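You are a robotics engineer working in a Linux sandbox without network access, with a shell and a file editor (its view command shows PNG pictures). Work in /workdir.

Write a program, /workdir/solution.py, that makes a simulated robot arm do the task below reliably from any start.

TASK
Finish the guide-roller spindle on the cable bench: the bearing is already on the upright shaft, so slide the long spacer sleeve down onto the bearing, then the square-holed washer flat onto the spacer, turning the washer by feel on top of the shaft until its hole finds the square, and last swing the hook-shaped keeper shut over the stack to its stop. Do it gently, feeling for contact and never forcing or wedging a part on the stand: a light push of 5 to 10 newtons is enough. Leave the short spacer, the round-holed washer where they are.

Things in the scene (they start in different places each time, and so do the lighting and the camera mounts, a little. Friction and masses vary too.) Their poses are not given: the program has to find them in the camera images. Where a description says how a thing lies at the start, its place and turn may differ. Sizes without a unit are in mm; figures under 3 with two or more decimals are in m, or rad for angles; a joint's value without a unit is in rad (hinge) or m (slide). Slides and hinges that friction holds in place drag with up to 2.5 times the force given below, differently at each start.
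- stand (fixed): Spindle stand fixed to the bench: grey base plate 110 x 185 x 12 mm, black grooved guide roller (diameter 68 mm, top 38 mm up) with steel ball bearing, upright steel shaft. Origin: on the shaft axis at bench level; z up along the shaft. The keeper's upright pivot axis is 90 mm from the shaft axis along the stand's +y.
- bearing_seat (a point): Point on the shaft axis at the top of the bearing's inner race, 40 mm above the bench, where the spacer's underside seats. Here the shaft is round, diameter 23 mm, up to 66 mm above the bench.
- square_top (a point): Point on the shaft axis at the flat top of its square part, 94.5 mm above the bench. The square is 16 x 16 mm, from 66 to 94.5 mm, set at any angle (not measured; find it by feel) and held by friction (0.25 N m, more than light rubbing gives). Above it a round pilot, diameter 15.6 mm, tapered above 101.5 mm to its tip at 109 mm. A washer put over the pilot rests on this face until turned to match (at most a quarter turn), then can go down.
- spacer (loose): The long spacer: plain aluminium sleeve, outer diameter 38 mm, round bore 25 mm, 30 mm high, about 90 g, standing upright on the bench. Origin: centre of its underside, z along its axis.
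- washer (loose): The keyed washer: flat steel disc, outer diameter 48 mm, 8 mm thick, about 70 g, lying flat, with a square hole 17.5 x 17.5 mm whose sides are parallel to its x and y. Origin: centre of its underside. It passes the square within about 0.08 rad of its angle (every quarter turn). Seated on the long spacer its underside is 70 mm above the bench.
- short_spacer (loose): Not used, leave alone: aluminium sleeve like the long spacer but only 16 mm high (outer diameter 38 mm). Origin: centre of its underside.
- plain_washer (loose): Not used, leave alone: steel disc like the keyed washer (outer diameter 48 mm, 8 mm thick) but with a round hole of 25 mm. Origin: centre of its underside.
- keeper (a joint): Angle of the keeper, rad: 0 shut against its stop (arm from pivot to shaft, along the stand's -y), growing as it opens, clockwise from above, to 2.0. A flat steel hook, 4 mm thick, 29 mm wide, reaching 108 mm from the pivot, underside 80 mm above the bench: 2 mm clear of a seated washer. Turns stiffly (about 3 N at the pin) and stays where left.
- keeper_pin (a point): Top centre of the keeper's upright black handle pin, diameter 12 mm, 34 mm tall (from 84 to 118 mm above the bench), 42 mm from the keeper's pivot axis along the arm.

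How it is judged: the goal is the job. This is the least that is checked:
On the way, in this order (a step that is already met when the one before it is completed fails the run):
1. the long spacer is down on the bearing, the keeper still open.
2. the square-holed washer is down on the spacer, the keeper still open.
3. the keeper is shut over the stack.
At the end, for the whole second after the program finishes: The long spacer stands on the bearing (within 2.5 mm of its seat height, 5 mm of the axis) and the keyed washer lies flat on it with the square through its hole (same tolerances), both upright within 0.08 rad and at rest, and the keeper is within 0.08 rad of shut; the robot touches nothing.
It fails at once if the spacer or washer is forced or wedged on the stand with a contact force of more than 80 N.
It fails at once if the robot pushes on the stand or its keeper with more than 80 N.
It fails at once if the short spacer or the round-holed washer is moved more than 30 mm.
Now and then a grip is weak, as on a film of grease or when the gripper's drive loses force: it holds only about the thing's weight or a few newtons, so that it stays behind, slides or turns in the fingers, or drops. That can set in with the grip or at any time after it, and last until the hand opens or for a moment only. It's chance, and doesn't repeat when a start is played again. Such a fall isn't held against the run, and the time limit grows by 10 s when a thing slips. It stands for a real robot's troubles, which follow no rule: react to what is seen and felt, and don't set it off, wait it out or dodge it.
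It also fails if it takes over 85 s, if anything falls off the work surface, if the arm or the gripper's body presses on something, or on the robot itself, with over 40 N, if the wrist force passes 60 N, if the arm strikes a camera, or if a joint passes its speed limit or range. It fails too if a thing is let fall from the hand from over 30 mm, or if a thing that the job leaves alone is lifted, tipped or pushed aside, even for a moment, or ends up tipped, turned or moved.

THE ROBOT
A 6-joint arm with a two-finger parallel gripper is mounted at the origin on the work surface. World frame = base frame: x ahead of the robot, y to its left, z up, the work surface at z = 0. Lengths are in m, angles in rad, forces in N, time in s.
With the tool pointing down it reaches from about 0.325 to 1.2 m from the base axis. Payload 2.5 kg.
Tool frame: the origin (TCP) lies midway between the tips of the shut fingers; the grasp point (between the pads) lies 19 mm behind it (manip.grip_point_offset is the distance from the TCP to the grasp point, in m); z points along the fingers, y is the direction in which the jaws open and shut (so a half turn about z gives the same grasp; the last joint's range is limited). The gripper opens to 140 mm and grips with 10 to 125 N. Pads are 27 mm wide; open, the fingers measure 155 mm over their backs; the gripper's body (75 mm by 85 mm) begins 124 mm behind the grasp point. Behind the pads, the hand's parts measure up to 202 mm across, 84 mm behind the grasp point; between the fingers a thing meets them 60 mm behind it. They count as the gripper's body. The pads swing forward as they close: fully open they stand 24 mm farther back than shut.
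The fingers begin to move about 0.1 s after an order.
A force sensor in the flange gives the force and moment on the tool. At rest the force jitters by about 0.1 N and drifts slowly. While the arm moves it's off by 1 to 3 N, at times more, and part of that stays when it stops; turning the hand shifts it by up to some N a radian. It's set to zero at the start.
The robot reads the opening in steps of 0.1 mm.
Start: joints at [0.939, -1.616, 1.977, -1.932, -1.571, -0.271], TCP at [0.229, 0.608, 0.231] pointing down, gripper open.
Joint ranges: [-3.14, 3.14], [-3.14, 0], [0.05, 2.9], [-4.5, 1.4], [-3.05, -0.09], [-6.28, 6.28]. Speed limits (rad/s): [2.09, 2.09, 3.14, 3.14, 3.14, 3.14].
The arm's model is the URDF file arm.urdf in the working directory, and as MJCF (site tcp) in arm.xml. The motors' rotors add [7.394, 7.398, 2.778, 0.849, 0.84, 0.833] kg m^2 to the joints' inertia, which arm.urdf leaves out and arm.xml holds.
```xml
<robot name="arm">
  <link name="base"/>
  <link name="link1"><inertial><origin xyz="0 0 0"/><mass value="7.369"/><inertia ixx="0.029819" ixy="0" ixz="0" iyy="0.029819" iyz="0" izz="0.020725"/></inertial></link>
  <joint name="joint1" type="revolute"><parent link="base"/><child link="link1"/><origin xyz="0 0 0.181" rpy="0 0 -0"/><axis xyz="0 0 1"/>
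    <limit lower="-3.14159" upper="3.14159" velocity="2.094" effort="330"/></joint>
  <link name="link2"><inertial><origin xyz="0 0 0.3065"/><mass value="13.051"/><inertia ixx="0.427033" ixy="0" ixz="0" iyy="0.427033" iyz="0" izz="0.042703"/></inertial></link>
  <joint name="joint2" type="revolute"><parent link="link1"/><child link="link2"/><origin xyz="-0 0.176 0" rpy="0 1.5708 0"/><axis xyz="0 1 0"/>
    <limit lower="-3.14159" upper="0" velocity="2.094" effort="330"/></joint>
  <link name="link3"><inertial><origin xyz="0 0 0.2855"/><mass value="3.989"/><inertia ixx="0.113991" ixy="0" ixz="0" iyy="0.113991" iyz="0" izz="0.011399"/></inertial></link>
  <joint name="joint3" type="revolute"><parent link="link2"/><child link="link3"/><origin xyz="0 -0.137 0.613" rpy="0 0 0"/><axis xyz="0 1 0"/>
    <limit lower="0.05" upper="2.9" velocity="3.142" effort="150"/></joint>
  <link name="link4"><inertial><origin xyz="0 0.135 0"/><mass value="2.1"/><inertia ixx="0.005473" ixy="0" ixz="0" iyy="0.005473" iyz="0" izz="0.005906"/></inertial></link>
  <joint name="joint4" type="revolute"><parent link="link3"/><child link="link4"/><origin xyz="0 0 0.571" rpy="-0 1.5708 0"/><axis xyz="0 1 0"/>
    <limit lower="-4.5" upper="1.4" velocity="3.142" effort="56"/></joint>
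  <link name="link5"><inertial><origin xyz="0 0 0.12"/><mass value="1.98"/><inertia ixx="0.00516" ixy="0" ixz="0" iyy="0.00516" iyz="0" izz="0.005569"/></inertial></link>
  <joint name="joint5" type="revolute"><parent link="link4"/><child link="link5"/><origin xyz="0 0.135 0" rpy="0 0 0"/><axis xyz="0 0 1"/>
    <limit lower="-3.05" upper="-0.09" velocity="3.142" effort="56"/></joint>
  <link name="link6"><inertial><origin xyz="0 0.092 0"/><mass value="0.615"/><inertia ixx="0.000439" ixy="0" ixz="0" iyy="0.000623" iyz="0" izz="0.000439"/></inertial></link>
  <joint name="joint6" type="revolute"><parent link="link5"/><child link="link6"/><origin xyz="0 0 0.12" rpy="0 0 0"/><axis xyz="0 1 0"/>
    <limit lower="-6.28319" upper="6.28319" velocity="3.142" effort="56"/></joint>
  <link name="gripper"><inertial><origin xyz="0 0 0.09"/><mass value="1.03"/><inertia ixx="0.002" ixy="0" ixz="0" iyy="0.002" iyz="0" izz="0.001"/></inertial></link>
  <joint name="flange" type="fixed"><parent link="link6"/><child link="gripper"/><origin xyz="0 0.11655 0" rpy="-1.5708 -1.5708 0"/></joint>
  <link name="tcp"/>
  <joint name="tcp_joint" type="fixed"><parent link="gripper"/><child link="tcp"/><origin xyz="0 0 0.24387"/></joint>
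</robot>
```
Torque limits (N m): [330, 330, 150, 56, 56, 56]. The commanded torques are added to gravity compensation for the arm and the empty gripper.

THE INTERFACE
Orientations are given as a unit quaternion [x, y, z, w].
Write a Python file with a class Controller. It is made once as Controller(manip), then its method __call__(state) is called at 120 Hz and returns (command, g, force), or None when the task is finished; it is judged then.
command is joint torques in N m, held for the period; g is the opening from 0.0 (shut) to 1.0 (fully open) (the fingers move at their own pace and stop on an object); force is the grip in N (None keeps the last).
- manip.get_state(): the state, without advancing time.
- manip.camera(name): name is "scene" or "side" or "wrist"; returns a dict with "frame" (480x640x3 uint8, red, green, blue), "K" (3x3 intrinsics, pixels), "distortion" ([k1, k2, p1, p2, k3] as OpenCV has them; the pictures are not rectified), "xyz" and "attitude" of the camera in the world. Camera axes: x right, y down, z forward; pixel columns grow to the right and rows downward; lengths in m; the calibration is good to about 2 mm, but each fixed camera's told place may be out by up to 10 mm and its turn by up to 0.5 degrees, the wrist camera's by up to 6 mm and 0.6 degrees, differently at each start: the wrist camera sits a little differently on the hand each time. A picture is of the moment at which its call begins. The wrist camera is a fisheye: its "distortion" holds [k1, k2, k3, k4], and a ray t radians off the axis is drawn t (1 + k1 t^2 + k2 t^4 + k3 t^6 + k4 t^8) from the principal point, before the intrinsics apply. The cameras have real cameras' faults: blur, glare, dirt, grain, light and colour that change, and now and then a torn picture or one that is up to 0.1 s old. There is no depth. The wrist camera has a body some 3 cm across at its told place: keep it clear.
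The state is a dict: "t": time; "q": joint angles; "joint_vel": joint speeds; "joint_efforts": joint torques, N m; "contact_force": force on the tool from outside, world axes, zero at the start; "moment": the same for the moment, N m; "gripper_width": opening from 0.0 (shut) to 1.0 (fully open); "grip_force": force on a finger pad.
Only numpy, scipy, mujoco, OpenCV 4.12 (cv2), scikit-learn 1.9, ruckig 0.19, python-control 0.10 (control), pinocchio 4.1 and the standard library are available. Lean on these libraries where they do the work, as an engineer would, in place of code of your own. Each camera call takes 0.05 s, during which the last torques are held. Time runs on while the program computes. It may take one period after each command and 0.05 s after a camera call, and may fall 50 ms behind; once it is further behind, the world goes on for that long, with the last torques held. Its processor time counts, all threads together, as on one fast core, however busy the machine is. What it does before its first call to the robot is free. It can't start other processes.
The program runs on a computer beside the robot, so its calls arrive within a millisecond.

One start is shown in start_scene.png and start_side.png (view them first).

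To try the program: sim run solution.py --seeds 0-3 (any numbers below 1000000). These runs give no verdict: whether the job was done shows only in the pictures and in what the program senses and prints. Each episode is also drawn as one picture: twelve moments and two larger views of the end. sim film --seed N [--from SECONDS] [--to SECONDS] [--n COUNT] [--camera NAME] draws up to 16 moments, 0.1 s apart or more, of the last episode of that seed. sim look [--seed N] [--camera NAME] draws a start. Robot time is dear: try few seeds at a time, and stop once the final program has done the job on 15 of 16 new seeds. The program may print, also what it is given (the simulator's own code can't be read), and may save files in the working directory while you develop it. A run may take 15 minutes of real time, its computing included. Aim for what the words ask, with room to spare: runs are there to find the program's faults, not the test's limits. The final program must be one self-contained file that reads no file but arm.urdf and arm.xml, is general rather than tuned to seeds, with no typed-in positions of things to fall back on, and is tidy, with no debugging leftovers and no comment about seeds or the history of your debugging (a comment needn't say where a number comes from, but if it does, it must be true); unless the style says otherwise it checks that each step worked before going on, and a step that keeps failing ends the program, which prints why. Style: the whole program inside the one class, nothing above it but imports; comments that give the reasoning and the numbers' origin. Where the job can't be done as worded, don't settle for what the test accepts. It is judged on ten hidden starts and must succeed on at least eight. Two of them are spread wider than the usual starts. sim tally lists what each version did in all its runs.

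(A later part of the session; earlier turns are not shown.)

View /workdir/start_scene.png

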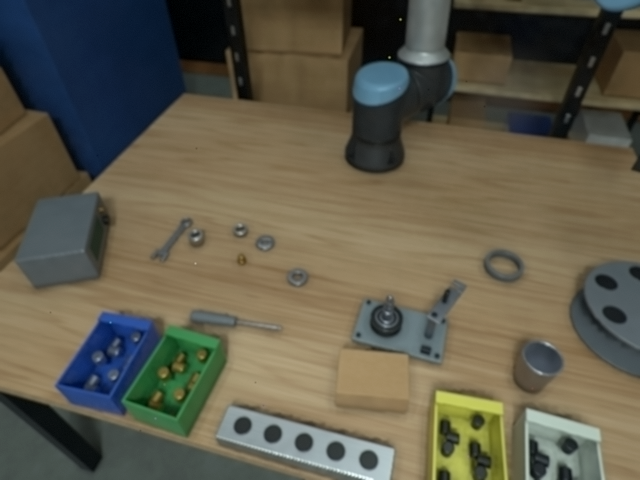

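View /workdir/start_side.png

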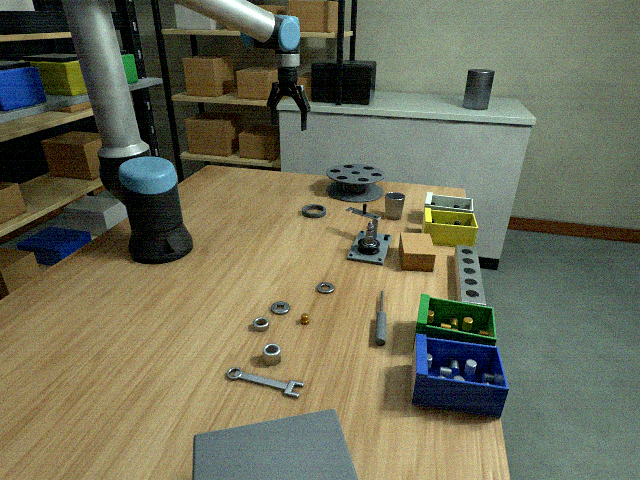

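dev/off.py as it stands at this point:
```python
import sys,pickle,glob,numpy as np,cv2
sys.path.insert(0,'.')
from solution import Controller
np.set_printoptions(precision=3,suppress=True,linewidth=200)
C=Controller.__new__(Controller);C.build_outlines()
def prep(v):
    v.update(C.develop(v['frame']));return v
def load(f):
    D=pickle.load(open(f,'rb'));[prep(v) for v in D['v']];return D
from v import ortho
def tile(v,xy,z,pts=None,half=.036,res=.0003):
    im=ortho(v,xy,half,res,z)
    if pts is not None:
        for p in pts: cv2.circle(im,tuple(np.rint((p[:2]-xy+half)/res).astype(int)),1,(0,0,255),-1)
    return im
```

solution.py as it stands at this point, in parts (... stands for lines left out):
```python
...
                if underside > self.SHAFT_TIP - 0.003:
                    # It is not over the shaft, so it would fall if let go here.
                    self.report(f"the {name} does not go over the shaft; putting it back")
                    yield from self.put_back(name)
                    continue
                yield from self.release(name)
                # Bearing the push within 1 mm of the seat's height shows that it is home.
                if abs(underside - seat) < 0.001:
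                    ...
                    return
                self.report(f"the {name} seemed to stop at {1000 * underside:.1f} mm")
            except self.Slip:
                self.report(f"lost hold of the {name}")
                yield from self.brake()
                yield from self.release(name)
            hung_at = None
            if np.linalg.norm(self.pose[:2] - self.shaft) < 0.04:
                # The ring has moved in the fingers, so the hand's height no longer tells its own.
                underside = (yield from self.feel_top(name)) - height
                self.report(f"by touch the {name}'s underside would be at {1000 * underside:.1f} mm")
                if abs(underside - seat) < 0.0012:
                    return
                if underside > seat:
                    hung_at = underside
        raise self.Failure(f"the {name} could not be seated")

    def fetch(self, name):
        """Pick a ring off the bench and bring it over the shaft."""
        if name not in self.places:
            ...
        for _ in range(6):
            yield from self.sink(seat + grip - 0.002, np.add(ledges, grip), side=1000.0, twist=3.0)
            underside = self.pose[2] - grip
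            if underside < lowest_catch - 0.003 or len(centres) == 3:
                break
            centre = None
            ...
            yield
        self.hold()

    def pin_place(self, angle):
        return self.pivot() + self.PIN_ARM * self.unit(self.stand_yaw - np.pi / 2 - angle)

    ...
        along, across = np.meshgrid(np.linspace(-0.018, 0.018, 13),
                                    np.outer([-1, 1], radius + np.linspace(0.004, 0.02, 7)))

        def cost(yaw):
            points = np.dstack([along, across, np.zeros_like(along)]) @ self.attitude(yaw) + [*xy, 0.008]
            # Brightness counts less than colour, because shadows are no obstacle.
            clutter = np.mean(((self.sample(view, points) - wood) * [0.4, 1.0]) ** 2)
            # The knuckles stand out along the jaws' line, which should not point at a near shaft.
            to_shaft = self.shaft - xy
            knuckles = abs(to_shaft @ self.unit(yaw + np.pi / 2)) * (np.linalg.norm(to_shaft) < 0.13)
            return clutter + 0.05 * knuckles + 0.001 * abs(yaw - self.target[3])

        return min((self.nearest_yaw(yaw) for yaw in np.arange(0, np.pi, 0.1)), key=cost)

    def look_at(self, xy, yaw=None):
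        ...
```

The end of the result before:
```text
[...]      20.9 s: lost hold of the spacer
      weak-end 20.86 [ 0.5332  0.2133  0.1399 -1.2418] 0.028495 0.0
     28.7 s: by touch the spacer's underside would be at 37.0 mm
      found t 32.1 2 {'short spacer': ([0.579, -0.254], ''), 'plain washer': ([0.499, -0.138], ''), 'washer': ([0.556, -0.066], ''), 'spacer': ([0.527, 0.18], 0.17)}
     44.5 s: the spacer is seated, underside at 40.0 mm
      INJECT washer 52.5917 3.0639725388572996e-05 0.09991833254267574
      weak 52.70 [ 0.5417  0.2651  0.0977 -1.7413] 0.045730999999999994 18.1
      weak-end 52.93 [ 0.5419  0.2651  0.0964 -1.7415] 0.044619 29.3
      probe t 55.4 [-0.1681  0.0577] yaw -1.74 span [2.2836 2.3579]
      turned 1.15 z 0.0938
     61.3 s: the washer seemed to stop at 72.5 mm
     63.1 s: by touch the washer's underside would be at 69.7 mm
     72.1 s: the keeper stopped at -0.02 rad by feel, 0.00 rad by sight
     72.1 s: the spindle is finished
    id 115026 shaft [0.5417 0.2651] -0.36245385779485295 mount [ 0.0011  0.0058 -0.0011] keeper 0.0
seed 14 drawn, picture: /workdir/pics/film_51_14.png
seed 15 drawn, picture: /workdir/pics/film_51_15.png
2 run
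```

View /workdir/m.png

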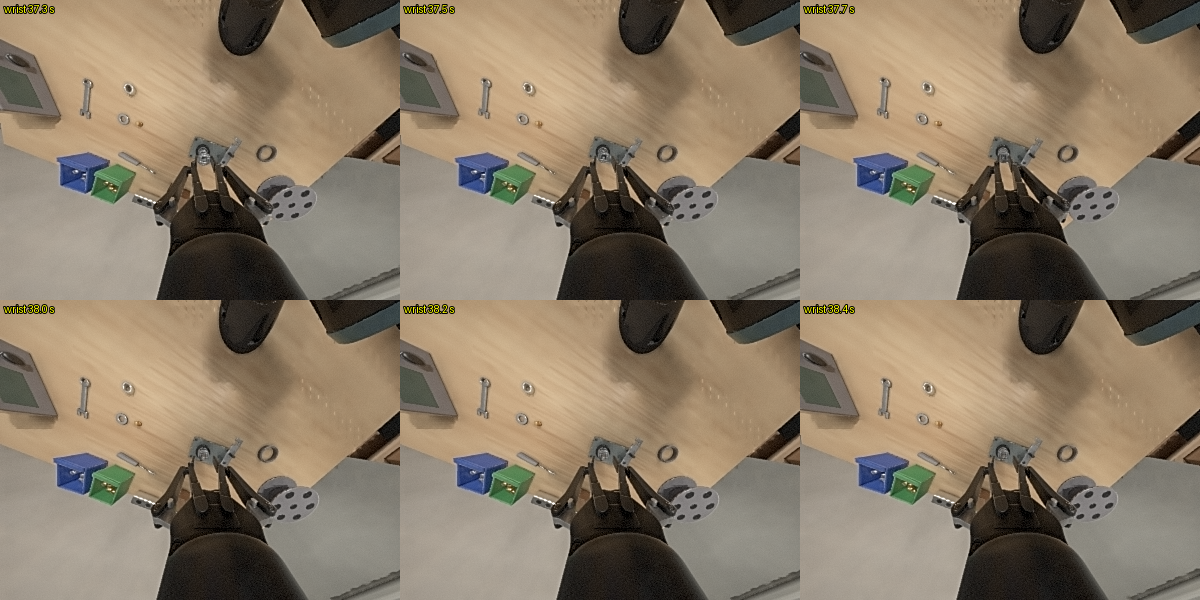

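```bash
cd /workdir; cat dev/edlib.py - > dev/ed8.py <<'E'
between('''                self.report(f"lost hold of the {name}")''','''        raise self.Failure(f"the {name} could not''','''                self.report(f"lost hold of the {name}")
                over_shaft = np.linalg.norm(self.pose[:2] - self.shaft) < 0.015
                yield from self.brake()
                yield from self.release(name)
                if not over_shaft:
                    hung_at = None
                    continue
            # The ring has moved in the fingers, so the hand's height no longer tells its own.
            underside = (yield from self.feel_top(name)) - height
            if abs(underside - seat) < 0.0012:
                self.report(f"the {name} is seated, underside felt at {1000 * underside:.1f} mm")
                return
            hung_at = underside if underside > seat else None
            self.report(f"the {name} " + ("hangs on the shaft" if hung_at else "is not on the shaft"))
''')
rep('''                    yield from self.put_back(name)
''','''                    yield from self.put_back(name)
                    hung_at = None
''')
rep('len(centres) == 3','len(centres) == 2')
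between('            # The knuckles stand out','        return min((self.nearest_yaw','''            # The knuckles stand out 101 mm along the jaws' line and should pass the stand by 50 mm.
            in_span = abs(tall @ self.unit(yaw + np.pi / 2)) < 0.115
            knuckles = in_span @ np.maximum(0.05 - abs(tall @ self.unit(yaw)), 0)
            return clutter + 0.3 * knuckles + 0.001 * abs(yaw - self.target[3])

''')
rep('''
        def cost(yaw):''','''        # The stand's tall parts: the shaft, and the keeper's pivot, pin and tip.
        tall = np.array([self.shaft] + [self.keeper_point(self.keeper_angle, reach)
                                        for reach in (0.0, self.PIN_ARM, 0.108)]) - xy

        def cost(yaw):''')
between('    def pin_place','    # -----','''    def keeper_point(self, angle, reach=PIN_ARM):
        """Where a point on the keeper's arm, by default its pin, is at the given keeper angle."""
        return self.pivot() + reach * self.unit(self.stand_yaw - np.pi / 2 - angle)

''')
s=s.replace('pin_place','keeper_point')
open('solution.py','w').write(s)
E
python dev/ed8.py; sed -n 1,400p solution.py
```

```bash
cd /workdir; sed -n '401,$p' solution.py; cat > dev/an9.py <<'E'
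from off import *
T=[]
for f in sorted(glob.glob('data/[de]_*')):
    D=load(f);C.shaft,C.stand_yaw,C.keeper_angle=D['shaft'],D['yaw'],1.7;C.target=np.array([0,0,0,D['yaw']-1.57])
    for w in D['v'][4:-1]:
        if w['name']!='wrist':continue
        k,x=C.read_ring(w,w['xyz'][:2])
        if k:
            n=k.split()[-1];y=C.grasp_yaw(n,x,w);r=C.RINGS[n][0]
            P=np.array([[a,s*(r+b),0] for a in np.linspace(-.0135,.0135,5) for b in(.006,.0135) for s in(-1,1)])@C.attitude(y)
            T.append(tile(w,x,.008,P[:,:2]+x,.075,.001))
T=T[:84];T+=[T[0]*0]*(84-len(T))
cv2.imwrite('m.png',np.vstack([np.hstack(T[i:i+12]) for i in range(0,84,12)]))
E
python dev/an9.py
```

View /workdir/m.png

```text
import cv2
import mujoco
import numpy as np
import ruckig
from scipy import ndimage, optimize
from scipy.spatial.transform import Rotation


class Controller:
    """Stacks the long spacer and the keyed washer on the spindle, then shuts the keeper.

    The fixed cameras say roughly where things are and the wrist camera measures them. The fits
    (about 1 mm of play) are then made by feel, with the hand held by springs of limited force.
    The job is one generator that yields once per control period. The hand always points down,
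    so a pose is (x, y, z, yaw) of the TCP. Units are m, rad, N and s.
    """

    class Failure(Exception):
        """A step cannot be completed; the program ends and prints why."""

    class Slip(Exception):
        """The fingers have lost the part they were holding."""

    # Sizes from the task description. A ring is (outer radius, height, height of its seat).
    RINGS = {"spacer": (0.019, 0.030, 0.040), "washer": (0.024, 0.008, 0.070)}
    BORE_RADIUS, HOLE_HALF, SHORT_HEIGHT = 0.0125, 0.00875, 0.016
    PLATE_TOP, ROLLER_TOP, ROLLER_RADIUS = 0.012, 0.038, 0.034
    ROUND_TOP, SQUARE_TOP, SHAFT_TIP = 0.066, 0.0945, 0.109
    PIVOT_OFFSET, PIN_ARM, PIN_DIAMETER, KEEPER_TOP, PIN_TOP = 0.090, 0.042, 0.012, 0.084, 0.118
    STROKE, PERIOD = 0.140, 1 / 120

    # The keeper's pin (118 mm) is the tallest part of the stand; travel 12 mm above it. Fully
    # open fingers stand 24 mm back, so pictures can be taken from 20 mm lower.
    CLEAR_Z, VIEW_Z = 0.130, 0.110
    # Height of the TCP above a held ring's underside. The spacer is held by its upper 20 mm, which
    # keeps the tips off the roller. At the washer's width the tips stand 1.7 mm back (measured by
    # touching the bench), so they take it 1.2 mm above the bench.
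    GRIP_Z = {"spacer": 0.010, "washer": -0.0005}
    GRIP_FORCE, SPRING = 30.0, 4000.0
    PUSH = 6.0  # within the 5 to 10 N that the task asks for
    # The rotors make the hand act like tens of kilograms: meeting the bench at 20 mm/s gave a peak
    # of 60 N. So it creeps wherever a ledge may be met, and is only quicker in between.
    CREEP, GLIDE = 0.004, 0.018
    # The square of bench that is searched: the arm's reach ahead of its base.
    BENCH_CENTRE, BENCH_HALF, BENCH_STEP = np.array([0.6, 0.0]), 0.6, 0.003
    # Viscous joint friction (N m s/rad), read off torque against speed in free moves. Those showed
    # no dry friction, so the force of the virtual springs is the force on the work.
    JOINT_DRAG = np.array([5.0, 5.0, 1.5, 0.55, 0.55, 0.55])

    def __init__(self, manip):
        cv2.setNumThreads(1)
        self.manip = manip
        self.model = mujoco.MjModel.from_xml_path("arm.xml")
        self.model.opt.gravity[:] = 0  # the robot compensates gravity itself
        self.data = mujoco.MjData(self.model)
        self.build_outlines()
        self.mount_error = np.zeros(3)  # true minus told place of the wrist camera, tool axes
        self.shaft = self.stand_yaw = self.keeper_angle = None
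        self.views, self.evidence = [], 0  # wrist pictures so far; map of where rings seem to be
        self.places = {}  # ring's name: (its xy on the bench, the picture taken from above it)
        self.origin = None  # where the ring in hand was picked up
        self.opening = self.STROKE
        self.held_width = self.held_z = None  # opening, and TCP above the underside, when gripped
        self.slackened = False  # whether the present grip has been felt to give
        self.coasting = False
        self.target = np.zeros(4)
        self.sense(manip.get_state())
        self.hold()
        self.job = self.assemble()

    def __call__(self, state):
        self.sense(state)
        if self.held_width and state["grip_force"] < 0.5 * self.GRIP_FORCE:
            self.slackened = True
        try:
            # Fingers that close 3 mm further than when they gripped have lost the ring.
            if self.held_width and self.width < self.held_width - 0.003:
                self.held_width = None
                self.job.throw(self.Slip())
            else:
                next(self.job)
        except StopIteration:
            return None
        except self.Failure as reason:
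            self.report(f"giving up: {reason}")
            return None
        return self.torques(), self.opening / self.STROKE, self.GRIP_FORCE

    # ---------------------------------------------------------------- the job

    def assemble(self):
        fixed_views = yield from self.survey_bench()
        yield from self.measure_stand(self.guess_stand(fixed_views))
        yield from self.find_rings({"spacer", "washer"})
        yield from self.fit_ring("spacer")
        yield from self.fit_ring("washer")
        yield from self.shut_keeper()
        self.report("the spindle is finished")

    def report(self, text):
        print(f"{self.time:5.1f} s: {text}")

    def fit_ring(self, name):
        """Get a ring onto its seat, from the bench or from wherever a slip has left it."""
        _, height, seat = self.RINGS[name]
        hung_at = None  # height of its underside if it is stuck part way down the shaft
        for _ in range(5):
            try:
                if hung_at is None:
                    yield from self.fetch(name)
                else:
                    yield from self.grasp(name, hung_at)
                underside = yield from self.thread(name)
                if underside > self.SHAFT_TIP - 0.003:
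                    # It is not over the shaft, so it would fall if let go here.
                    self.report(f"the {name} does not go over the shaft; putting it back")
                    yield from self.put_back(name)
                    hung_at = None
                    continue
                yield from self.release(name)
                # Bearing the push within 1 mm of the seat's height shows that it is home.
                if abs(underside - seat) < 0.001:
                    self.report(f"the {name} is seated, underside at {1000 * underside:.1f} mm")
                    return
                self.report(f"the {name} seemed to stop at {1000 * underside:.1f} mm")
            except self.Slip:
                self.report(f"lost hold of the {name}")
                over_shaft = np.linalg.norm(self.pose[:2] - self.shaft) < 0.015
                yield from self.brake()
                yield from self.release(name)
                if not over_shaft:
                    hung_at = None
                    continue
            # The ring has moved in the fingers, so the hand's height no longer tells its own.
            underside = (yield from self.feel_top(name)) - height
            if abs(underside - seat) < 0.0012:
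                self.report(f"the {name} is seated, underside felt at {1000 * underside:.1f} mm")
                return
            hung_at = underside if underside > seat else None
            self.report(f"the {name} " + ("hangs on the shaft" if hung_at else "is not on the shaft"))
        raise self.Failure(f"the {name} could not be seated")

    def fetch(self, name):
        """Pick a ring off the bench and bring it over the shaft."""
        if name not in self.places:
            yield from self.find_rings({name}, afresh=True)
        self.origin, view = self.places.pop(name)
        yield from self.rise()
        yield from self.move(self.origin, yaw=self.grasp_yaw(name, self.origin, view))
        yield from self.grasp(name, 0.0)
        yield from self.move(z=self.CLEAR_Z + self.GRIP_Z[name])
        yield from self.move(self.shaft)

    def grasp(self, name, underside):
        """Come down round a ring that is under the hand, and grip it."""
        radius, height, _ = self.RINGS[name]
        yield from self.set_fingers(2 * radius + 0.012)
        if self.target[2] > underside + height + 0.004:
            yield from self.move(z=underside + height + 0.004)
        depth = underside + self.GRIP_Z[name]
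        yield from self.sink(depth)
        if self.pose[2] > depth + 0.001:
            raise self.Slip()  # the fingertips have landed on something
        yield from self.move(z=depth)
        # The opening and the pad force show whether the ring is there and firmly held; a feeble
        # grip is let go and taken again. The fingers flex: they read up to 4 mm under size at 50 N.
        for _ in range(3):
            yield from self.set_fingers(0.0)
            if not -0.006 < self.width - 2 * radius < 0.002:
                break
            if self.state["grip_force"] > 0.5 * self.GRIP_FORCE:
                self.held_width, self.held_z = self.width, self.pose[2] - underside
                return
            self.report(f"the grip on the {name} is feeble; gripping again")
            yield from self.set_fingers(2 * radius + 0.012)
        raise self.Slip()

    def release(self, name):
        self.hold()
        self.held_width, self.slackened = None, False
        yield from self.set_fingers(2 * self.RINGS[name][0] + 0.012)

    def put_back(self, name):
        yield from self.move(z=self.CLEAR_Z + self.GRIP_Z[name])
        yield from self.move(self.origin)
        yield from self.move(z=self.GRIP_Z[name] + self.RINGS[name][0])  # it may hang low or askew
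        yield from self.sink(self.GRIP_Z[name])
        yield from self.release(name)

    def thread(self, name):
        """Work the held ring down the shaft; returns the height at which its underside ends up."""
        seat, grip = self.RINGS[name][2], self.held_z
        # The spacer's bore clears the pilot by 4.7 mm, more than the camera errs. The washer's
        # hole has only 1 mm, so it may well meet the lower end of the taper.
        ledges = [self.SQUARE_TOP, seat] + ([self.ROUND_TOP] if name == "spacer" else [0.102])
        # Below this only the seat can stop it. (The square is grooved where the keeper hooks in.)
        lowest_catch = self.ROUND_TOP if name == "spacer" else 0.080
        centres = []
        for _ in range(6):
            yield from self.sink(seat + grip - 0.002, np.add(ledges, grip), side=1000.0, twist=3.0)
            underside = self.pose[2] - grip
            if underside < lowest_catch - 0.003 or len(centres) == 2:
                break
            centre = None
            if name == "washer" and underside > self.SQUARE_TOP - 0.003:
                centre = yield from self.centre_on_pilot()
            if centre is not None:
                centres.append((centre, self.target[3]))
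                yield from self.turn_onto_square(centres)
            elif not (yield from self.spiral(0.008 if underside > self.SHAFT_TIP - 0.003 else 0.004)):
                break
        return self.pose[2] - grip

    def spiral(self, radius):
        """Rub the ring outwards in a spiral on the ledge that stopped it; True once it drops."""
        start = self.pose.copy()
        self.set_springs(side_limit=self.PUSH, twist=10.0)
        # A pitch of 1.3 mm cannot step over a window 2 mm wide; one turn takes a second.
        for turns in np.arange(0, radius / 0.0013, self.PERIOD):
            self.target[:2] = start[:2] + 0.0013 * turns * self.unit(2 * np.pi * turns)
            self.press(self.CREEP)
            yield
            if self.pose[2] < start[2] - 0.0008:
                self.hold()
                return True
        self.hold()
        return False

    def centre_on_pilot(self):
        """The hand's xy that centres the washer on the pilot, or None if no pilot is in its hole.

        Off centre by 0.75 mm the hole would pass the square at no angle. So the washer is lifted
        clear and run lightly round the pilot, and the middle of that path is the centre.
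        """
        start, path = self.pose[:2].copy(), []
        yield from self.move(z=self.pose[2] + 0.001)
        self.set_springs(side=1500.0, side_limit=3.5)
        for turns in np.arange(0, 1.35, self.PERIOD / 1.4):
            self.target[:2] = start + 0.004 * min(4 * turns, 1) * self.unit(2 * np.pi * turns)
            yield
            if turns > 0.35:
                path.append(self.pose[:2])
        low, high = np.min(path, axis=0), np.max(path, axis=0)
        self.target[:2] = self.pose[:2]
        self.set_springs()
        yield from self.move((low + high) / 2)
        return (low + high) / 2 if np.max(high - low) < 0.0045 else None

    def turn_onto_square(self, centres):
        """Turn the washer on the square's top, by a little over a quarter turn, until it drops.

        The jaws centre the washer across the pads, but along them it may be offset. Centres felt
        at two yaws reveal that offset; with only one, the last row takes it as nil.
        """
        design = [np.c_[np.eye(2), self.unit(yaw)] for _, yaw in centres] + [[0, 0, 0.2]]
        *axis, offset = np.linalg.lstsq(np.vstack(design), np.hstack([xy for xy, _ in centres] + [0]),
                                        rcond=None)[0]
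        floor = self.pose[2] - 0.0025
        yield from self.sink(floor, [floor + 0.0015])
        if self.pose[2] <= floor:
            return  # centring alone has let it pass
        rest, start = self.pose[2], self.target[3]
        self.set_springs(side_limit=self.PUSH, twist=30.0)
        # Turning towards yaw 0 spares the joint's range. The washer begins to sink at the very edge
        # of its window of +-0.08 rad, so the turn goes on for 0.06 rad to free it from the flats.
        rate, extent = -np.copysign(0.4, start), np.pi / 2 + 0.15
        while rate or self.speed[3]:
            turned = abs(self.target[3] - start)
            if self.pose[2] < rest - 0.0005:
                extent = min(extent, turned + 0.06)
            if turned > extent:
                rate = 0.0
            speed = np.clip(rate, self.speed[3] - 5 * self.PERIOD, self.speed[3] + 5 * self.PERIOD)
            self.acceleration[3], self.speed[3] = (speed - self.speed[3]) / self.PERIOD, speed
            self.target[3] += speed * self.PERIOD
            self.target[:2] = axis + offset * self.unit(self.target[3])
            self.press(self.CREEP)
            yield
        self.acceleration[3] = 0.0

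    def feel_top(self, name):
        """The height of the topmost ring on the shaft, by touching it with the fingertips.

        Opened to 28 mm they pass the 23 mm shaft and land on either ring. If this ring is not on
        the shaft they end below where its top should be.
        """
        _, height, seat = self.RINGS[name]
        yield from self.move(self.shaft)
        start = seat + height + 0.004
        if self.target[2] < start:
            # The short way: if the fingers close freely just above the seat, no ring hangs higher.
            yield from self.move(z=start)
            yield from self.set_fingers(0.028)
        if self.width > 0.030:
            yield from self.release(name)
            yield from self.move(z=self.SHAFT_TIP + height + 0.004)
            yield from self.move(self.shaft)
            yield from self.set_fingers(0.028)
        yield from self.sink(seat + height - 0.003, np.add([self.SQUARE_TOP, self.ROUND_TOP, seat], height))
        top = self.pose[2]
        yield from self.move(z=top + 0.003)
        return top

    def shut_keeper(self):
        """Lead the keeper's pin along its arc to the stop, and check the result in a picture."""
        for push in (10.0, 12.0, 14.0):  # the hinge drags with up to 7.5 N at the pin
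            yield from self.rise()
            yield from self.swing_keeper(push)
            yield from self.set_fingers(0.034)
            yield from self.rise()
            view = yield from self.look_at(self.keeper_point(self.keeper_angle))
            felt, self.keeper_angle = self.keeper_angle, self.read_keeper(view)
            self.report(f"the keeper stopped at {felt:.2f} rad by feel, {self.keeper_angle:.2f} rad by sight")
            if self.keeper_angle < 0.05:
                return
        raise self.Failure("the keeper does not shut")

    def swing_keeper(self, push):
        """Cage the pin between the pads and push it round with at most `push` newtons.

        The pads face along the arc and leave 1 mm of play, so nothing depends on the grip's
        friction, and an error in the pivot's place cannot load the hinge.
        """
        start = self.keeper_angle
        yaw = self.stand_yaw - np.pi / 2 - start
        yaw = self.nearest_yaw(yaw + start / 2) - start / 2
        self.opening = 0.034
        yield from self.move(self.keeper_point(start), yaw=yaw)
        depth = self.KEEPER_TOP + 0.016  # well above the arm, with half the pin between the pads
        yield from self.move(z=self.CLEAR_Z - 0.009)
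        yield from self.sink(depth)
        if self.pose[2] > depth + 0.002:
            return  # a fingertip has landed on the pin
        yield from self.set_fingers(self.PIN_DIAMETER + 0.001)
        self.set_springs(side=2500.0, side_limit=push)
        full_lead = push / 2500.0 / self.PIN_ARM  # the target's lead, in rad, that gives the whole push
        angle, rate, history = start, 0.0, []
        while angle > -0.3:
            arm = self.pose[:2] - self.pivot()
            self.keeper_angle = self.wrap(self.stand_yaw - np.pi / 2 - np.arctan2(arm[1], arm[0]))
            history.append(self.keeper_angle)
            slack = full_lead - (self.keeper_angle - angle)
            if slack < 0.1 * full_lead and len(history) > 40 and history[-40] - history[-1] < 0.004:
                break
            # 0.7 rad/s is 30 mm/s at the pin; it creeps over the last 0.03 rad.
            wanted = min(np.clip(3 * self.keeper_angle, self.CREEP / self.PIN_ARM, 0.7), 25 * slack)
            rate += np.clip(wanted - rate, -4 * self.PERIOD, 1.5 * self.PERIOD)
            angle -= rate * self.PERIOD
            self.target[:2], self.target[3] = self.keeper_point(angle), yaw + start - angle
            self.speed[:2], self.speed[3] = rate * self.PIN_ARM * self.unit(self.stand_yaw - angle), rate
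            yield
        self.hold()

    def keeper_point(self, angle, reach=PIN_ARM):
        """Where a point on the keeper's arm, by default its pin, is at the given keeper angle."""
        return self.pivot() + reach * self.unit(self.stand_yaw - np.pi / 2 - angle)

    # ---------------------------------------------------------------- finding things

    def survey_bench(self):
        """Start the map of likely ring places anew from the fixed cameras; returns their pictures."""
        views = [(yield from self.photograph("scene")), (yield from self.photograph("side"))]
        self.views, self.evidence = [], sum(map(self.ring_evidence, views))
        return views

    def guess_stand(self, views):
        """The three likeliest (xy, yaw) of the stand in the fixed cameras' pictures."""
        yaws, total = np.arange(-np.pi, np.pi, 0.1), 0
        for view in views:
            scores = self.match(view, self.stand_outline, self.BENCH_CENTRE, self.BENCH_HALF, 0.005, yaws, 0.003)
            # Each camera may be out by 10 mm and 0.5 degrees, so its scores are spread by 15 mm.
            total = total + ndimage.maximum_filter(scores, (1, 7, 7)) + 0.1 * scores
        return [(xy, yaws[k]) for _, xy, k in self.peaks(total, self.BENCH_CENTRE, 0.005, 3, 0.1)]

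    def measure_stand(self, guesses):
        """Measure the stand and, in doing so, the wrist camera's mounting error.

        Seen from straight above in two pictures half a turn apart, the mounting error shifts the
        shaft by equal and opposite amounts: the mean is the shaft, half the difference the error.
        """
        for xy, yaw in guesses:
            hand_yaw = self.wrap(yaw + np.pi / 2)  # keeps the fingers from hiding the keeper
            first = yield from self.look_at(xy, hand_yaw)
            # The roller's and bearing's concentric edges are like nothing else on the bench, and
            # stay distinct in an overexposed picture.
            score, xy, _ = self.locate(first, self.roller_outline, xy, 0.09, 0.001)
            if score > 0.52:
                break
        else:
            raise self.Failure("the stand was not found")
        yaw = self.locate(first, self.plate_outline, xy, 0.002, 0.002, np.arange(-np.pi, np.pi, 0.025))[2]
        if np.linalg.norm(first["xyz"][:2] - xy) > 0.035 or np.sin(hand_yaw - yaw) < 0.8:
            hand_yaw = self.wrap(yaw + np.pi / 2)  # the guess was poor, so look again
            first = yield from self.look_at(xy, hand_yaw)
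        second = yield from self.look_at(xy, hand_yaw - np.copysign(np.pi, hand_yaw))
        fits = []
        for view in (first, second):
            _, near, _ = self.locate(view, self.roller_outline, xy, 0.03, 0.001)
            fits.append(self.refine(view, np.vstack([self.plate_outline, self.roller_outline]), near, yaw))
        x, y, self.stand_yaw, scale = np.mean(fits, axis=0)
```

```text
        self.shaft = np.array([x, y])
        # A plate that looks too big is nearer to the camera than told.
        rise = (first["xyz"][2] - self.PLATE_TOP) * (1 / scale - 1)
        error = np.append(self.shaft - fits[0][:2], rise)
        self.mount_error = first["hand"].T @ error
        for view in (first, second):
            view["xyz"] = view["xyz"] + view["hand"] @ self.mount_error
        self.keeper_angle = self.read_keeper(first)
        self.note(second)

    def read_keeper(self, view):
        """The keeper's angle in a wrist picture."""
        yaws = self.stand_yaw - np.arange(-0.1, 2.1, 0.02)
        return self.stand_yaw - self.locate(view, self.keeper_outline, self.pivot(), 0.002, 0.001, yaws)[2]

    def pivot(self):
        return self.shaft + self.PIVOT_OFFSET * self.unit(self.stand_yaw + np.pi / 2)

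    def note(self, view):
        self.views.append(view)
        self.evidence = self.evidence + self.ring_evidence(view)

    def find_rings(self, names, afresh=False):
        """Inspect the likeliest places from straight above until the named rings are known.

        Every picture adds to the map, so false leads fade. After a slip the map is made `afresh`,
        beginning where the hand is.
        """
        if afresh:
            view = yield from self.look_at(self.pose[:2].copy())
            yield from self.survey_bench()
            self.note(view)
        visited = [self.shaft] + [xy for xy, _ in self.places.values()]
        for _ in range(10):
            leads = [(score - 0.5 * np.linalg.norm(xy - self.pose[:2]), *xy)
                     for score, xy, _ in self.peaks(self.evidence, self.BENCH_CENTRE, self.BENCH_STEP, 25, 0.04)
                     if 0.3 < np.linalg.norm(xy) < 1.0 and np.linalg.norm(xy - visited, axis=1).min() > 0.033]
            if not leads:
                break
            lead = np.array(max(leads)[1:])
            view = yield from self.look_at(lead)
            kind, xy = self.read_ring(view, lead)
            self.note(view)
            if kind in names and np.linalg.norm(xy - lead) > 0.015:
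                view = yield from self.look_at(xy)
                kind, xy = self.read_ring(view, xy)
            visited += [lead, xy]
            if kind == "spacer" and kind in names:
                if not self.slant_views(xy) or abs(self.tallness(xy)) < 0.15:
                    self.note((yield from self.look_at(xy - 0.13 * self.unit(self.target[3]))))
                if self.tallness(xy) < 0:
                    kind = "short spacer"
            if kind:
                self.places.setdefault(kind, (xy, view))
            if names <= self.places.keys():
                return
        raise self.Failure(f"not found standing on the bench: {', '.join(names - self.places.keys())}")

    def read_ring(self, view, near):
        """(kind, xy) of the ring seen from straight above; the kind is None if there is none."""
        square_yaws = np.arange(0, np.pi / 2, 0.13)
        found = {kind: self.locate(view, outline, near, 0.03, 0.001, square_yaws if kind == "washer" else [0.0])
                 for kind, outline in self.ring_outlines.items()}
        kind = max(found, key=lambda name: found[name][0])
        score, xy, yaw = found[kind]
        # The hole must match by itself too. True holes scored over 0.8, wrong shapes under 0.6.
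        if score < 0.55 or self.locate(view, self.holes[kind], xy, 0.001, 0.0005, [yaw])[0] < 0.6:
            return None, near
        # From above the two spacers look alike; tallness() tells them apart.
        return kind.replace("short ", ""), self.refine(view, self.ring_outlines[kind], xy, yaw)[:2]

    def slant_views(self, xy):
        """The wrist pictures that show a place from the side, yet near and not behind the hand."""
        offsets = [view["hand"][:2, :2].T @ (xy - view["xyz"][:2]) for view in self.views]
        return [view for view, offset in zip(self.views, offsets)
                if 0.08 < np.linalg.norm(offset) < 0.3 and offset[0] > -0.08]

    def tallness(self, xy):
        """Positive for the long spacer: from the side, 14 mm of height shift its top by 4 mm or more."""
        return np.mean([self.locate(view, self.ring_outlines["spacer"], xy, 0.001, 0.001)[0]
                        - self.locate(view, self.ring_outlines["short spacer"], xy, 0.001, 0.001)[0]
                        for view in self.slant_views(xy)])

    def grasp_yaw(self, name, xy, view):
        """The yaw at which both fingers come down on bare bench, with little turning."""
        radius = self.RINGS[name][0]
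        wood = np.median(self.rectify(view, xy, 20, 0.004, 0.0), axis=(0, 1))
        # The footprints of the opened fingers, with a margin of some 4 mm.
        along, across = np.meshgrid(np.linspace(-0.018, 0.018, 13),
                                    np.outer([-1, 1], radius + np.linspace(0.004, 0.02, 7)))
        # The stand's tall parts: the shaft, and the keeper's pivot, pin and tip.
        tall = np.array([self.shaft] + [self.keeper_point(self.keeper_angle, reach)
                                        for reach in (0.0, self.PIN_ARM, 0.108)]) - xy

        def cost(yaw):
            points = np.dstack([along, across, np.zeros_like(along)]) @ self.attitude(yaw) + [*xy, 0.008]
            # Brightness counts less than colour, because shadows are no obstacle.
            clutter = np.mean(((self.sample(view, points) - wood) * [0.4, 1.0]) ** 2)
            # The knuckles stand out 101 mm along the jaws' line and should pass the stand by 50 mm.
            in_span = abs(tall @ self.unit(yaw + np.pi / 2)) < 0.115
            knuckles = in_span @ np.maximum(0.05 - abs(tall @ self.unit(yaw)), 0)
            return clutter + 0.3 * knuckles + 0.001 * abs(yaw - self.target[3])

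        return min((self.nearest_yaw(yaw) for yaw in np.arange(0, np.pi, 0.1)), key=cost)

    def look_at(self, xy, yaw=None):
        """Take a wrist picture from straight above xy, where an upright ring's edges are concentric."""
        yaw = self.target[3] if yaw is None else yaw
        if self.opening < self.STROKE:
            yield from self.rise()
            yield from self.set_fingers(self.STROKE)
        # The camera's told place is 85 mm along the tool's x and 15 mm against its y. If that would
        # bring the hand close to the inner limit of its reach, it is turned as little as will do.
        for turn in sorted(np.arange(-12, 13) * 0.25, key=abs):
            hand = xy - (self.attitude(yaw + turn) @ ([0.085, -0.015, 0] + self.mount_error))[:2]
            if np.linalg.norm(hand) > 0.34 and abs(yaw + turn) < 4.5:
                break
        yield from self.move(hand, self.VIEW_Z, yaw + turn)
        yield from self.wait(0.12)  # a picture may be 0.1 s old
        return (yield from self.photograph("wrist"))

    def photograph(self, name):
        """The median of three frames, which drops a torn one and some of the grain.

        The last torques are held during camera calls and long sums. The arm is at rest, so zero
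        torque keeps it there, whereas a held feedback torque would drive it off.
        """
        self.coasting = True
        yield
        shots = [self.manip.camera(name) for _ in range(3)]
        self.coasting = False
        a, b, c = (shot["frame"] for shot in shots)
        frame = np.maximum(np.minimum(a, b), np.minimum(np.maximum(a, b), c))
        view = dict(shots[1], frame=frame, hand=self.rotation, **self.develop(frame))
        if name == "wrist":
            view["xyz"] = view["xyz"] + self.rotation @ self.mount_error
        return view

    # ---------------------------------------------------------------- image processing

    @staticmethod
    def develop(frame):
        """A frame as brightness and warmth, with the contrast below which its edges count little.

        In logarithms an edge is as strong in shade as in light. Warmth, red less blue, parts grey
        metal from wood where both are equally bright. Overexposure flattens all contrast, and
        the grain with it, so fainter edges are believed in a picture whose middle nears white.
        """
        logs = np.log(frame.astype(np.float32) + 20)
        return {"image": np.dstack([logs.mean(axis=2), 1.5 * (logs[..., 0] - logs[..., 2])]),
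                "faint": np.interp(np.median(frame[140:280:4, 220:420:4]), [150, 230], [0.06, 0.022])}

    def build_outlines(self):
        """Outlines are rows of (x, y, z, direction of the edge's normal), about 2 mm apart."""
        def circle(radius, z, x=0.0, y=0.0):
            a = np.linspace(0, 2 * np.pi, 4 * int(radius / 0.00125), endpoint=False)
            return np.c_[x + radius * np.cos(a), y + radius * np.sin(a), np.full_like(a, z), a]

        def box(x0, x1, y0, y1, z):
            xs, ys = (np.linspace(a, b, int((b - a) / 0.002))[1:-1] for a, b in ((x0, x1), (y0, y1)))
            return np.array([(x, y, z, np.pi / 2) for x in xs for y in (y0, y1)]
                            + [(x, y, z, 0.0) for y in ys for x in (x0, x1)])

        # Where the plate and its bolts lie about the shaft, the keeper's arm about its pivot, and
        # the bearing's outer race were measured in rectified wrist pictures. The other sizes are the task's.
        bolts = [circle(0.005, self.PLATE_TOP, x, y) for x in (-0.045, 0.045) for y in (-0.05, 0.115)]
        roller = circle(self.ROLLER_RADIUS, self.ROLLER_TOP)
        self.plate_outline = np.vstack([box(-0.055, 0.055, -0.060, 0.125, self.PLATE_TOP), *bolts])
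        self.stand_outline = np.vstack([self.plate_outline, roller, roller])  # twice: bins are oblong too
        self.roller_outline = np.vstack([roller, circle(0.0203, self.ROLLER_TOP), circle(0.0241, self.ROLLER_TOP)])
        # The black pin counts several times over, because it shows even where the steel arm glares.
        pin = [circle(self.PIN_DIAMETER / 2, z, 0.0, -self.PIN_ARM) for z in (self.KEEPER_TOP, self.PIN_TOP)]
        self.keeper_outline = np.vstack([box(-0.017, 0.012, -0.108, 0.012, self.KEEPER_TOP), *(3 * pin)])
        # In wrist pictures the rings' outer edges measure about 1 mm inside their true radius.
        (sleeve, long, _), (disc, thick, _), half = self.RINGS["spacer"], self.RINGS["washer"], self.HOLE_HALF
        self.holes, self.ring_outlines = {}, {}
        for kind, radius, z in (("spacer", sleeve, long), ("short spacer", sleeve, self.SHORT_HEIGHT),
                                ("washer", disc, thick), ("plain washer", disc, thick)):
            self.holes[kind] = box(-half, half, -half, half, z) if kind == "washer" else circle(self.BORE_RADIUS, z)
            self.ring_outlines[kind] = np.vstack([circle(radius - 0.001, z), self.holes[kind]])

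    @staticmethod
    def sample(view, points):
        """The picture's values at a 2-D array of world points."""
        rays = (points - view["xyz"]) @ Rotation.from_quat(view["attitude"]).as_matrix()
        off_axis = np.hypot(rays[..., 0], rays[..., 1]) + 1e-9
        # Both lens models are radial with two terms here. Written out, because OpenCV's projection
        # also builds a Jacobian for every point, which costs too much robot time.
        k = view["distortion"]
        t = np.arctan2(off_axis, rays[..., 2]) if len(k) == 4 else off_axis / rays[..., 2]
        gain = t * (1 + t * t * (k[0] + k[1] * t * t)) / off_axis
        pixels = rays[..., :2] * gain[..., None] * np.diag(view["K"])[:2] + view["K"][:2, 2]
        return cv2.remap(view["image"], pixels.astype(np.float32), None, cv2.INTER_CUBIC,
                         borderMode=cv2.BORDER_REPLICATE)

    def rectify(self, view, centre, cells, step, z):
        """The level plane at height z as a map, `cells` cells to each side of centre."""
        x, y = np.meshgrid(*(c + step * np.arange(-cells, cells + 1) for c in centre))
        return self.sample(view, np.dstack([x, y, np.full_like(x, z)]))

    def match(self, view, outline, centre, half, step, yaws=(0.0,), blur=0.001):
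        """Scores [yaw, y, x], at most 1, for how well the picture's edges follow an outline.

        Edge directions are compared as doubled angles, so it does not matter whether the metal is
        brighter or darker than the wood, and straight grain cancels out round a circle.
        """
        reach, cells = int(np.hypot(*outline[:, :2].T).max() / step) + 2, round(half / step)
        scores = np.zeros((len(yaws), 2 * cells + 1, 2 * cells + 1), np.float32)
        faint = view["faint"] * step / (blur + 0.001)  # an edge of this slope counts half
        for z in np.unique(outline[:, 2]):
            plane = cv2.GaussianBlur(self.rectify(view, centre, cells + reach, step, z), (0, 0), blur / step)
            gy, gx = np.gradient(plane, axis=(0, 1))
            edges = np.dstack([(gx * gx - gy * gy).sum(axis=2), (2 * gx * gy).sum(axis=2)])
            power = (gx * gx + gy * gy).sum(axis=2, keepdims=True)
            # Where haze or gloom weakens even the strongest edges, the bar is lowered to suit.
            edges /= power + min(faint ** 2, 0.08 * np.percentile(power[::2, ::2], 97)) + 1e-9
            for k, yaw in enumerate(yaws):
                layer = self.turned(outline[outline[:, 2] == z], yaw)
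                columns, rows = np.rint(layer[:, :2].T / step).astype(int) + reach
                template = np.zeros((2 * reach + 1, 2 * reach + 1, 2), np.float32)
                np.add.at(template, (rows, columns), self.unit(2 * layer[:, 3]))
                scores[k] += cv2.matchTemplate(edges, template, cv2.TM_CCORR)
        return scores / len(outline)

    @staticmethod
    def peaks(scores, centre, step, count, apart):
        """The best (score, xy, yaw index) of a score array, at least `apart` from each other."""
        best, found = scores.max(axis=0), []
        for _ in range(count):
            _, score, _, cell = cv2.minMaxLoc(best)
            xy = centre + (np.array(cell) - len(best) // 2) * step
            found.append((score, xy, scores[:, cell[1], cell[0]].argmax()))
            cv2.circle(best, cell, int(apart / step), -9, -1)
        return found

    def locate(self, view, outline, centre, half, step, yaws=(0.0,)):
        """The best (score, xy, yaw) of an outline within `half` of centre."""
        score, xy, k = self.peaks(self.match(view, outline, centre, half, step, yaws), centre, step, 1, 0)[0]
        return score, xy, yaws[k]

    def ring_evidence(self, view):
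        """A map of the bench that is high where a picture shows a ring, spread by 12 mm for its errors."""
        centre, half, step = self.BENCH_CENTRE, self.BENCH_HALF, self.BENCH_STEP
        scores = np.max([self.match(view, self.ring_outlines[kind], centre, half, step, blur=0.002)
                         for kind in ("spacer", "short spacer", "plain washer")], axis=0).clip(0) ** 2
        # Sockets and the like are round too, but have no wood about them. Wood fills most of the
        # map and is warm in colour, unless it is overexposed.
        light, warmth = self.rectify(view, centre, round(half / step), step, 0.0).transpose(2, 0, 1)
        wood = (warmth > 0.5 * np.percentile(warmth, 70)) | (light > np.log(255))
        span = np.arange(-0.051, 0.052, step)
        collar = (abs(np.hypot(*np.meshgrid(span, span)) - 0.038) < 0.008).astype(np.float32)
        scores *= np.clip(cv2.filter2D(wood.astype(np.float32), -1, collar / collar.sum()) / 0.7, 0.3, 1)
        return ndimage.maximum_filter(scores, (1, 9, 9)) + ndimage.gaussian_filter(scores, (0, 2, 2))

    def refine(self, view, outline, xy, yaw=0.0):
        """Fit (x, y, yaw, scale) of an outline to the strongest edges within 3 mm of it."""
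        fit, across = np.array([*xy, yaw, 1.0]), np.linspace(-0.003, 0.003, 61)
        for _ in range(3):
            points = self.turned(outline, fit[2])
            arms, normals = points[:, :2] * fit[3], self.unit(points[:, 3])
            lines = (fit[:2] + arms)[:, None] + across[:, None] * normals[:, None]
            profiles = self.sample(view, np.dstack([lines, np.tile(points[:, 2:3], len(across))]))
            slopes = ndimage.gaussian_filter1d(profiles, 5, axis=1, order=1, mode="nearest")
            shifts = across[(slopes ** 2).sum(axis=2).argmax(axis=1)]
            design = np.c_[normals, arms[:, 0] * normals[:, 1] - arms[:, 1] * normals[:, 0],
                           (arms * normals).sum(axis=1)]
            # The last row pins the yaw where the outline leaves it open, as a circle does.
            design, shifts = np.vstack([design, [0, 0, 0.001, 0]]), np.append(shifts, 0)
            fit += optimize.least_squares(lambda change: (design @ change - shifts) / 0.0005, np.zeros(4),
                                          loss="cauchy", x_scale="jac", ftol=1e-4).x
        return fit

    # ---------------------------------------------------------------- moving the arm

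    def sense(self, state):
        self.state, self.time = state, state["t"]
        self.width = state["gripper_width"] * self.STROKE
        self.data.qpos[:], self.data.qvel[:] = state["q"], state["joint_vel"]
        mujoco.mj_forward(self.model, self.data)
        self.rotation = self.data.site_xmat[0].reshape(3, 3).copy()
        yaw = np.arctan2(self.rotation[1, 0], self.rotation[0, 0])
        self.pose = np.append(self.data.site_xpos[0], self.target[3] + self.wrap(yaw - self.target[3]))

    def hold(self):
        """Hold the hand firmly where it is."""
        self.target, self.speed, self.acceleration = self.pose.copy(), np.zeros(4), np.zeros(4)
        self.set_springs()

    def set_springs(self, side=SPRING, side_limit=25.0, twist=150.0):
        """Set the stiffness sideways (N/m) and in yaw (N m/rad), and the largest sideways force."""
        self.stiffness = np.array([side, side, self.SPRING, 400.0, 400.0, twist])
        self.side_limit = side_limit

    def torques(self):
        """Cartesian impedance about the TCP, with the arm's dynamics fed forward."""
        if self.coasting:
            return np.zeros(6)
        jacobian, rate, mass = np.zeros((3, 6, 6))
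        mujoco.mj_jacSite(self.model, self.data, jacobian[:3], jacobian[3:], 0)
        mujoco.mj_jacDot(self.model, self.data, rate[:3], rate[3:], self.pose[:3], self.model.site_bodyid[0])
        mujoco.mj_fullM(self.model, self.data, mass)
        inverse, joint_speed = np.linalg.inv(jacobian), self.data.qvel

        turn = Rotation.from_matrix(self.attitude(self.target[3]) @ self.rotation.T).as_rotvec()
        wrench = self.stiffness * np.append(self.target[:3] - self.pose[:3], turn)
        wrench[:2] *= self.side_limit / max(np.hypot(*wrench[:2]), self.side_limit)
        wrench[2] = np.clip(wrench[2], -15, 25)

        # sqrt(inertia) sqrt(stiffness) plus its transpose damps every direction about critically.
        values, vectors = np.linalg.eigh(inverse.T @ mass @ inverse)
        damping = 0.85 * (vectors * np.sqrt(values)) @ vectors.T * np.sqrt(self.stiffness)
        speed, acceleration = (np.insert(v, 3, [0, 0]) for v in (self.speed, self.acceleration))
        wrench += (damping + damping.T) @ (speed - jacobian @ joint_speed)
        return (jacobian.T @ wrench + mass @ inverse @ (acceleration - rate @ joint_speed)
                + self.data.qfrc_bias + self.JOINT_DRAG * joint_speed)

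    def move(self, xy=None, z=None, yaw=None):
        """Move in a straight line; what is not given stays as it is."""
        goal = self.target.copy()
        for index, value in ((slice(2), xy), (2, z), (3, yaw)):
            if value is not None:
                goal[index] = value
        plan, path = ruckig.InputParameter(4), ruckig.Trajectory(4)
        plan.current_position, plan.current_velocity, plan.target_position = self.target, self.speed, goal
        plan.max_velocity = self.top_speeds(goal)
        plan.max_acceleration, plan.max_jerk = [1.5, 1.5, 1.5, 8.0], [15.0, 15.0, 15.0, 80.0]
        plan.synchronization = ruckig.Synchronization.Phase
        ruckig.Ruckig(4).calculate(plan, path)
        self.set_springs()
        yield  # the state is stale after a long sum; start from a fresh one
        for t in np.append(np.arange(0, path.duration, self.PERIOD), path.duration):
            self.target, self.speed, self.acceleration = map(np.array, path.at_time(t))
            yield
        self.speed, self.acceleration = np.zeros(4), np.zeros(4)

    def top_speeds(self, goal):
        """Speed limits for the line to `goal`, which keep the first and last joint to 70 % of theirs."""
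        speeds = np.array([0.4, 0.4, 0.4, 1.7])
        x, y, _, yaw = np.linspace(self.target, goal, 11).T
        # By the arm's model the hand lies 174 mm to the side of the arm's plane.
        base = np.arctan2(y, x) - np.arcsin(0.174 / np.hypot(x, y))
        needed = 10 * max(abs(np.diff(base)).max() / 2.09, abs(np.diff(base - yaw)).max() / 3.14) / 0.7
        planned = max(abs(goal - self.target) / speeds)
        return speeds * planned / needed if needed > planned else speeds

    def brake(self):
        """Come to rest smoothly from a move that was cut short."""
        if np.linalg.norm(self.speed[:3]) < 2 * self.GLIDE:
            self.hold()
        stop = self.target + 0.2 * self.speed
        yield from self.move(stop[:2], stop[2], stop[3])

    def rise(self):
        """Go straight up until the fingers, at any opening, clear the stand."""
        if self.target[2] < self.CLEAR_Z:
            yield from self.move(z=self.CLEAR_Z)

    def press(self, speed):
        """One period of sinking at `speed`; True while something bears the push.

        The target never leads the hand by more than the 1.5 mm at which the spring gives PUSH.
        """
        slack = self.PUSH / self.SPRING - (self.pose[2] - self.target[2])
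        change = np.clip((-min(speed, 20 * slack) - self.speed[2]) / self.PERIOD, -0.15, 0.15)
        self.acceleration[2] = change if slack > 0.001 else 0.0  # nothing is fed forward in contact
        self.speed[2] += change * self.PERIOD
        self.target[2] += self.speed[2] * self.PERIOD
        return slack < 0.0003

    def sink(self, floor, ledges=(), side=SPRING, twist=150.0):
        """Lower the TCP to `floor`, or until it rests on something; creep past the `ledges`."""
        self.set_springs(side, self.PUSH, twist)
        heights = []
        while self.pose[2] > floor:
            gap = min(self.pose[2] - z for z in (floor, *ledges) if self.pose[2] > z - 0.0005)
            if self.slackened:
                gap -= 0.004  # a ring that has slid hangs lower and meets each ledge early
            heights.append(self.pose[2])
            loaded = self.press(np.clip(8 * (gap - 0.0004), self.CREEP, self.GLIDE))
            # At rest means under 0.15 mm in 0.25 s, far below creeping speed.
            if loaded and len(heights) > 30 and heights[-30] - heights[-1] < 0.00015:
                break
            yield
        self.speed[2] = self.acceleration[2] = 0.0

    def set_fingers(self, opening):
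        """Order an opening and wait until the fingers have reached it or stopped on something."""
        self.opening = opening
        yield from self.wait(0.15)  # they begin to move after 0.1 s
        for _ in range(30):
            before = self.width
            yield from self.wait(0.06)
            if abs(self.width - before) < 0.0002 or abs(self.width - opening) < 0.0005:
                return

    def wait(self, seconds):
        for _ in range(round(seconds / self.PERIOD)):
            yield

    # ---------------------------------------------------------------- geometry

    def nearest_yaw(self, yaw):
        """Of the yaws that give the same grasp, the nearest that keeps the last joint well in range."""
        now = np.clip(self.target[3], -2.0, 2.0)
        return now + self.wrap(yaw - now, np.pi)

    @staticmethod
    def unit(angle):
        return np.stack([np.cos(angle), np.sin(angle)], axis=-1)

    @staticmethod
    def wrap(angle, period=2 * np.pi):
        return (angle + period / 2) % period - period / 2

    @staticmethod
    def attitude(yaw):
        """The tool's axes when it points down with its x at the given yaw."""
        c, s = np.cos(yaw), np.sin(yaw)
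        return np.array([[c, s, 0], [s, -c, 0], [0, 0, -1]])

    @staticmethod
    def turned(outline, yaw):
        c, s = np.cos(yaw), np.sin(yaw)
        return np.c_[outline[:, :2] @ [[c, s], [-s, c]], outline[:, 2], outline[:, 3] + yaw]
```

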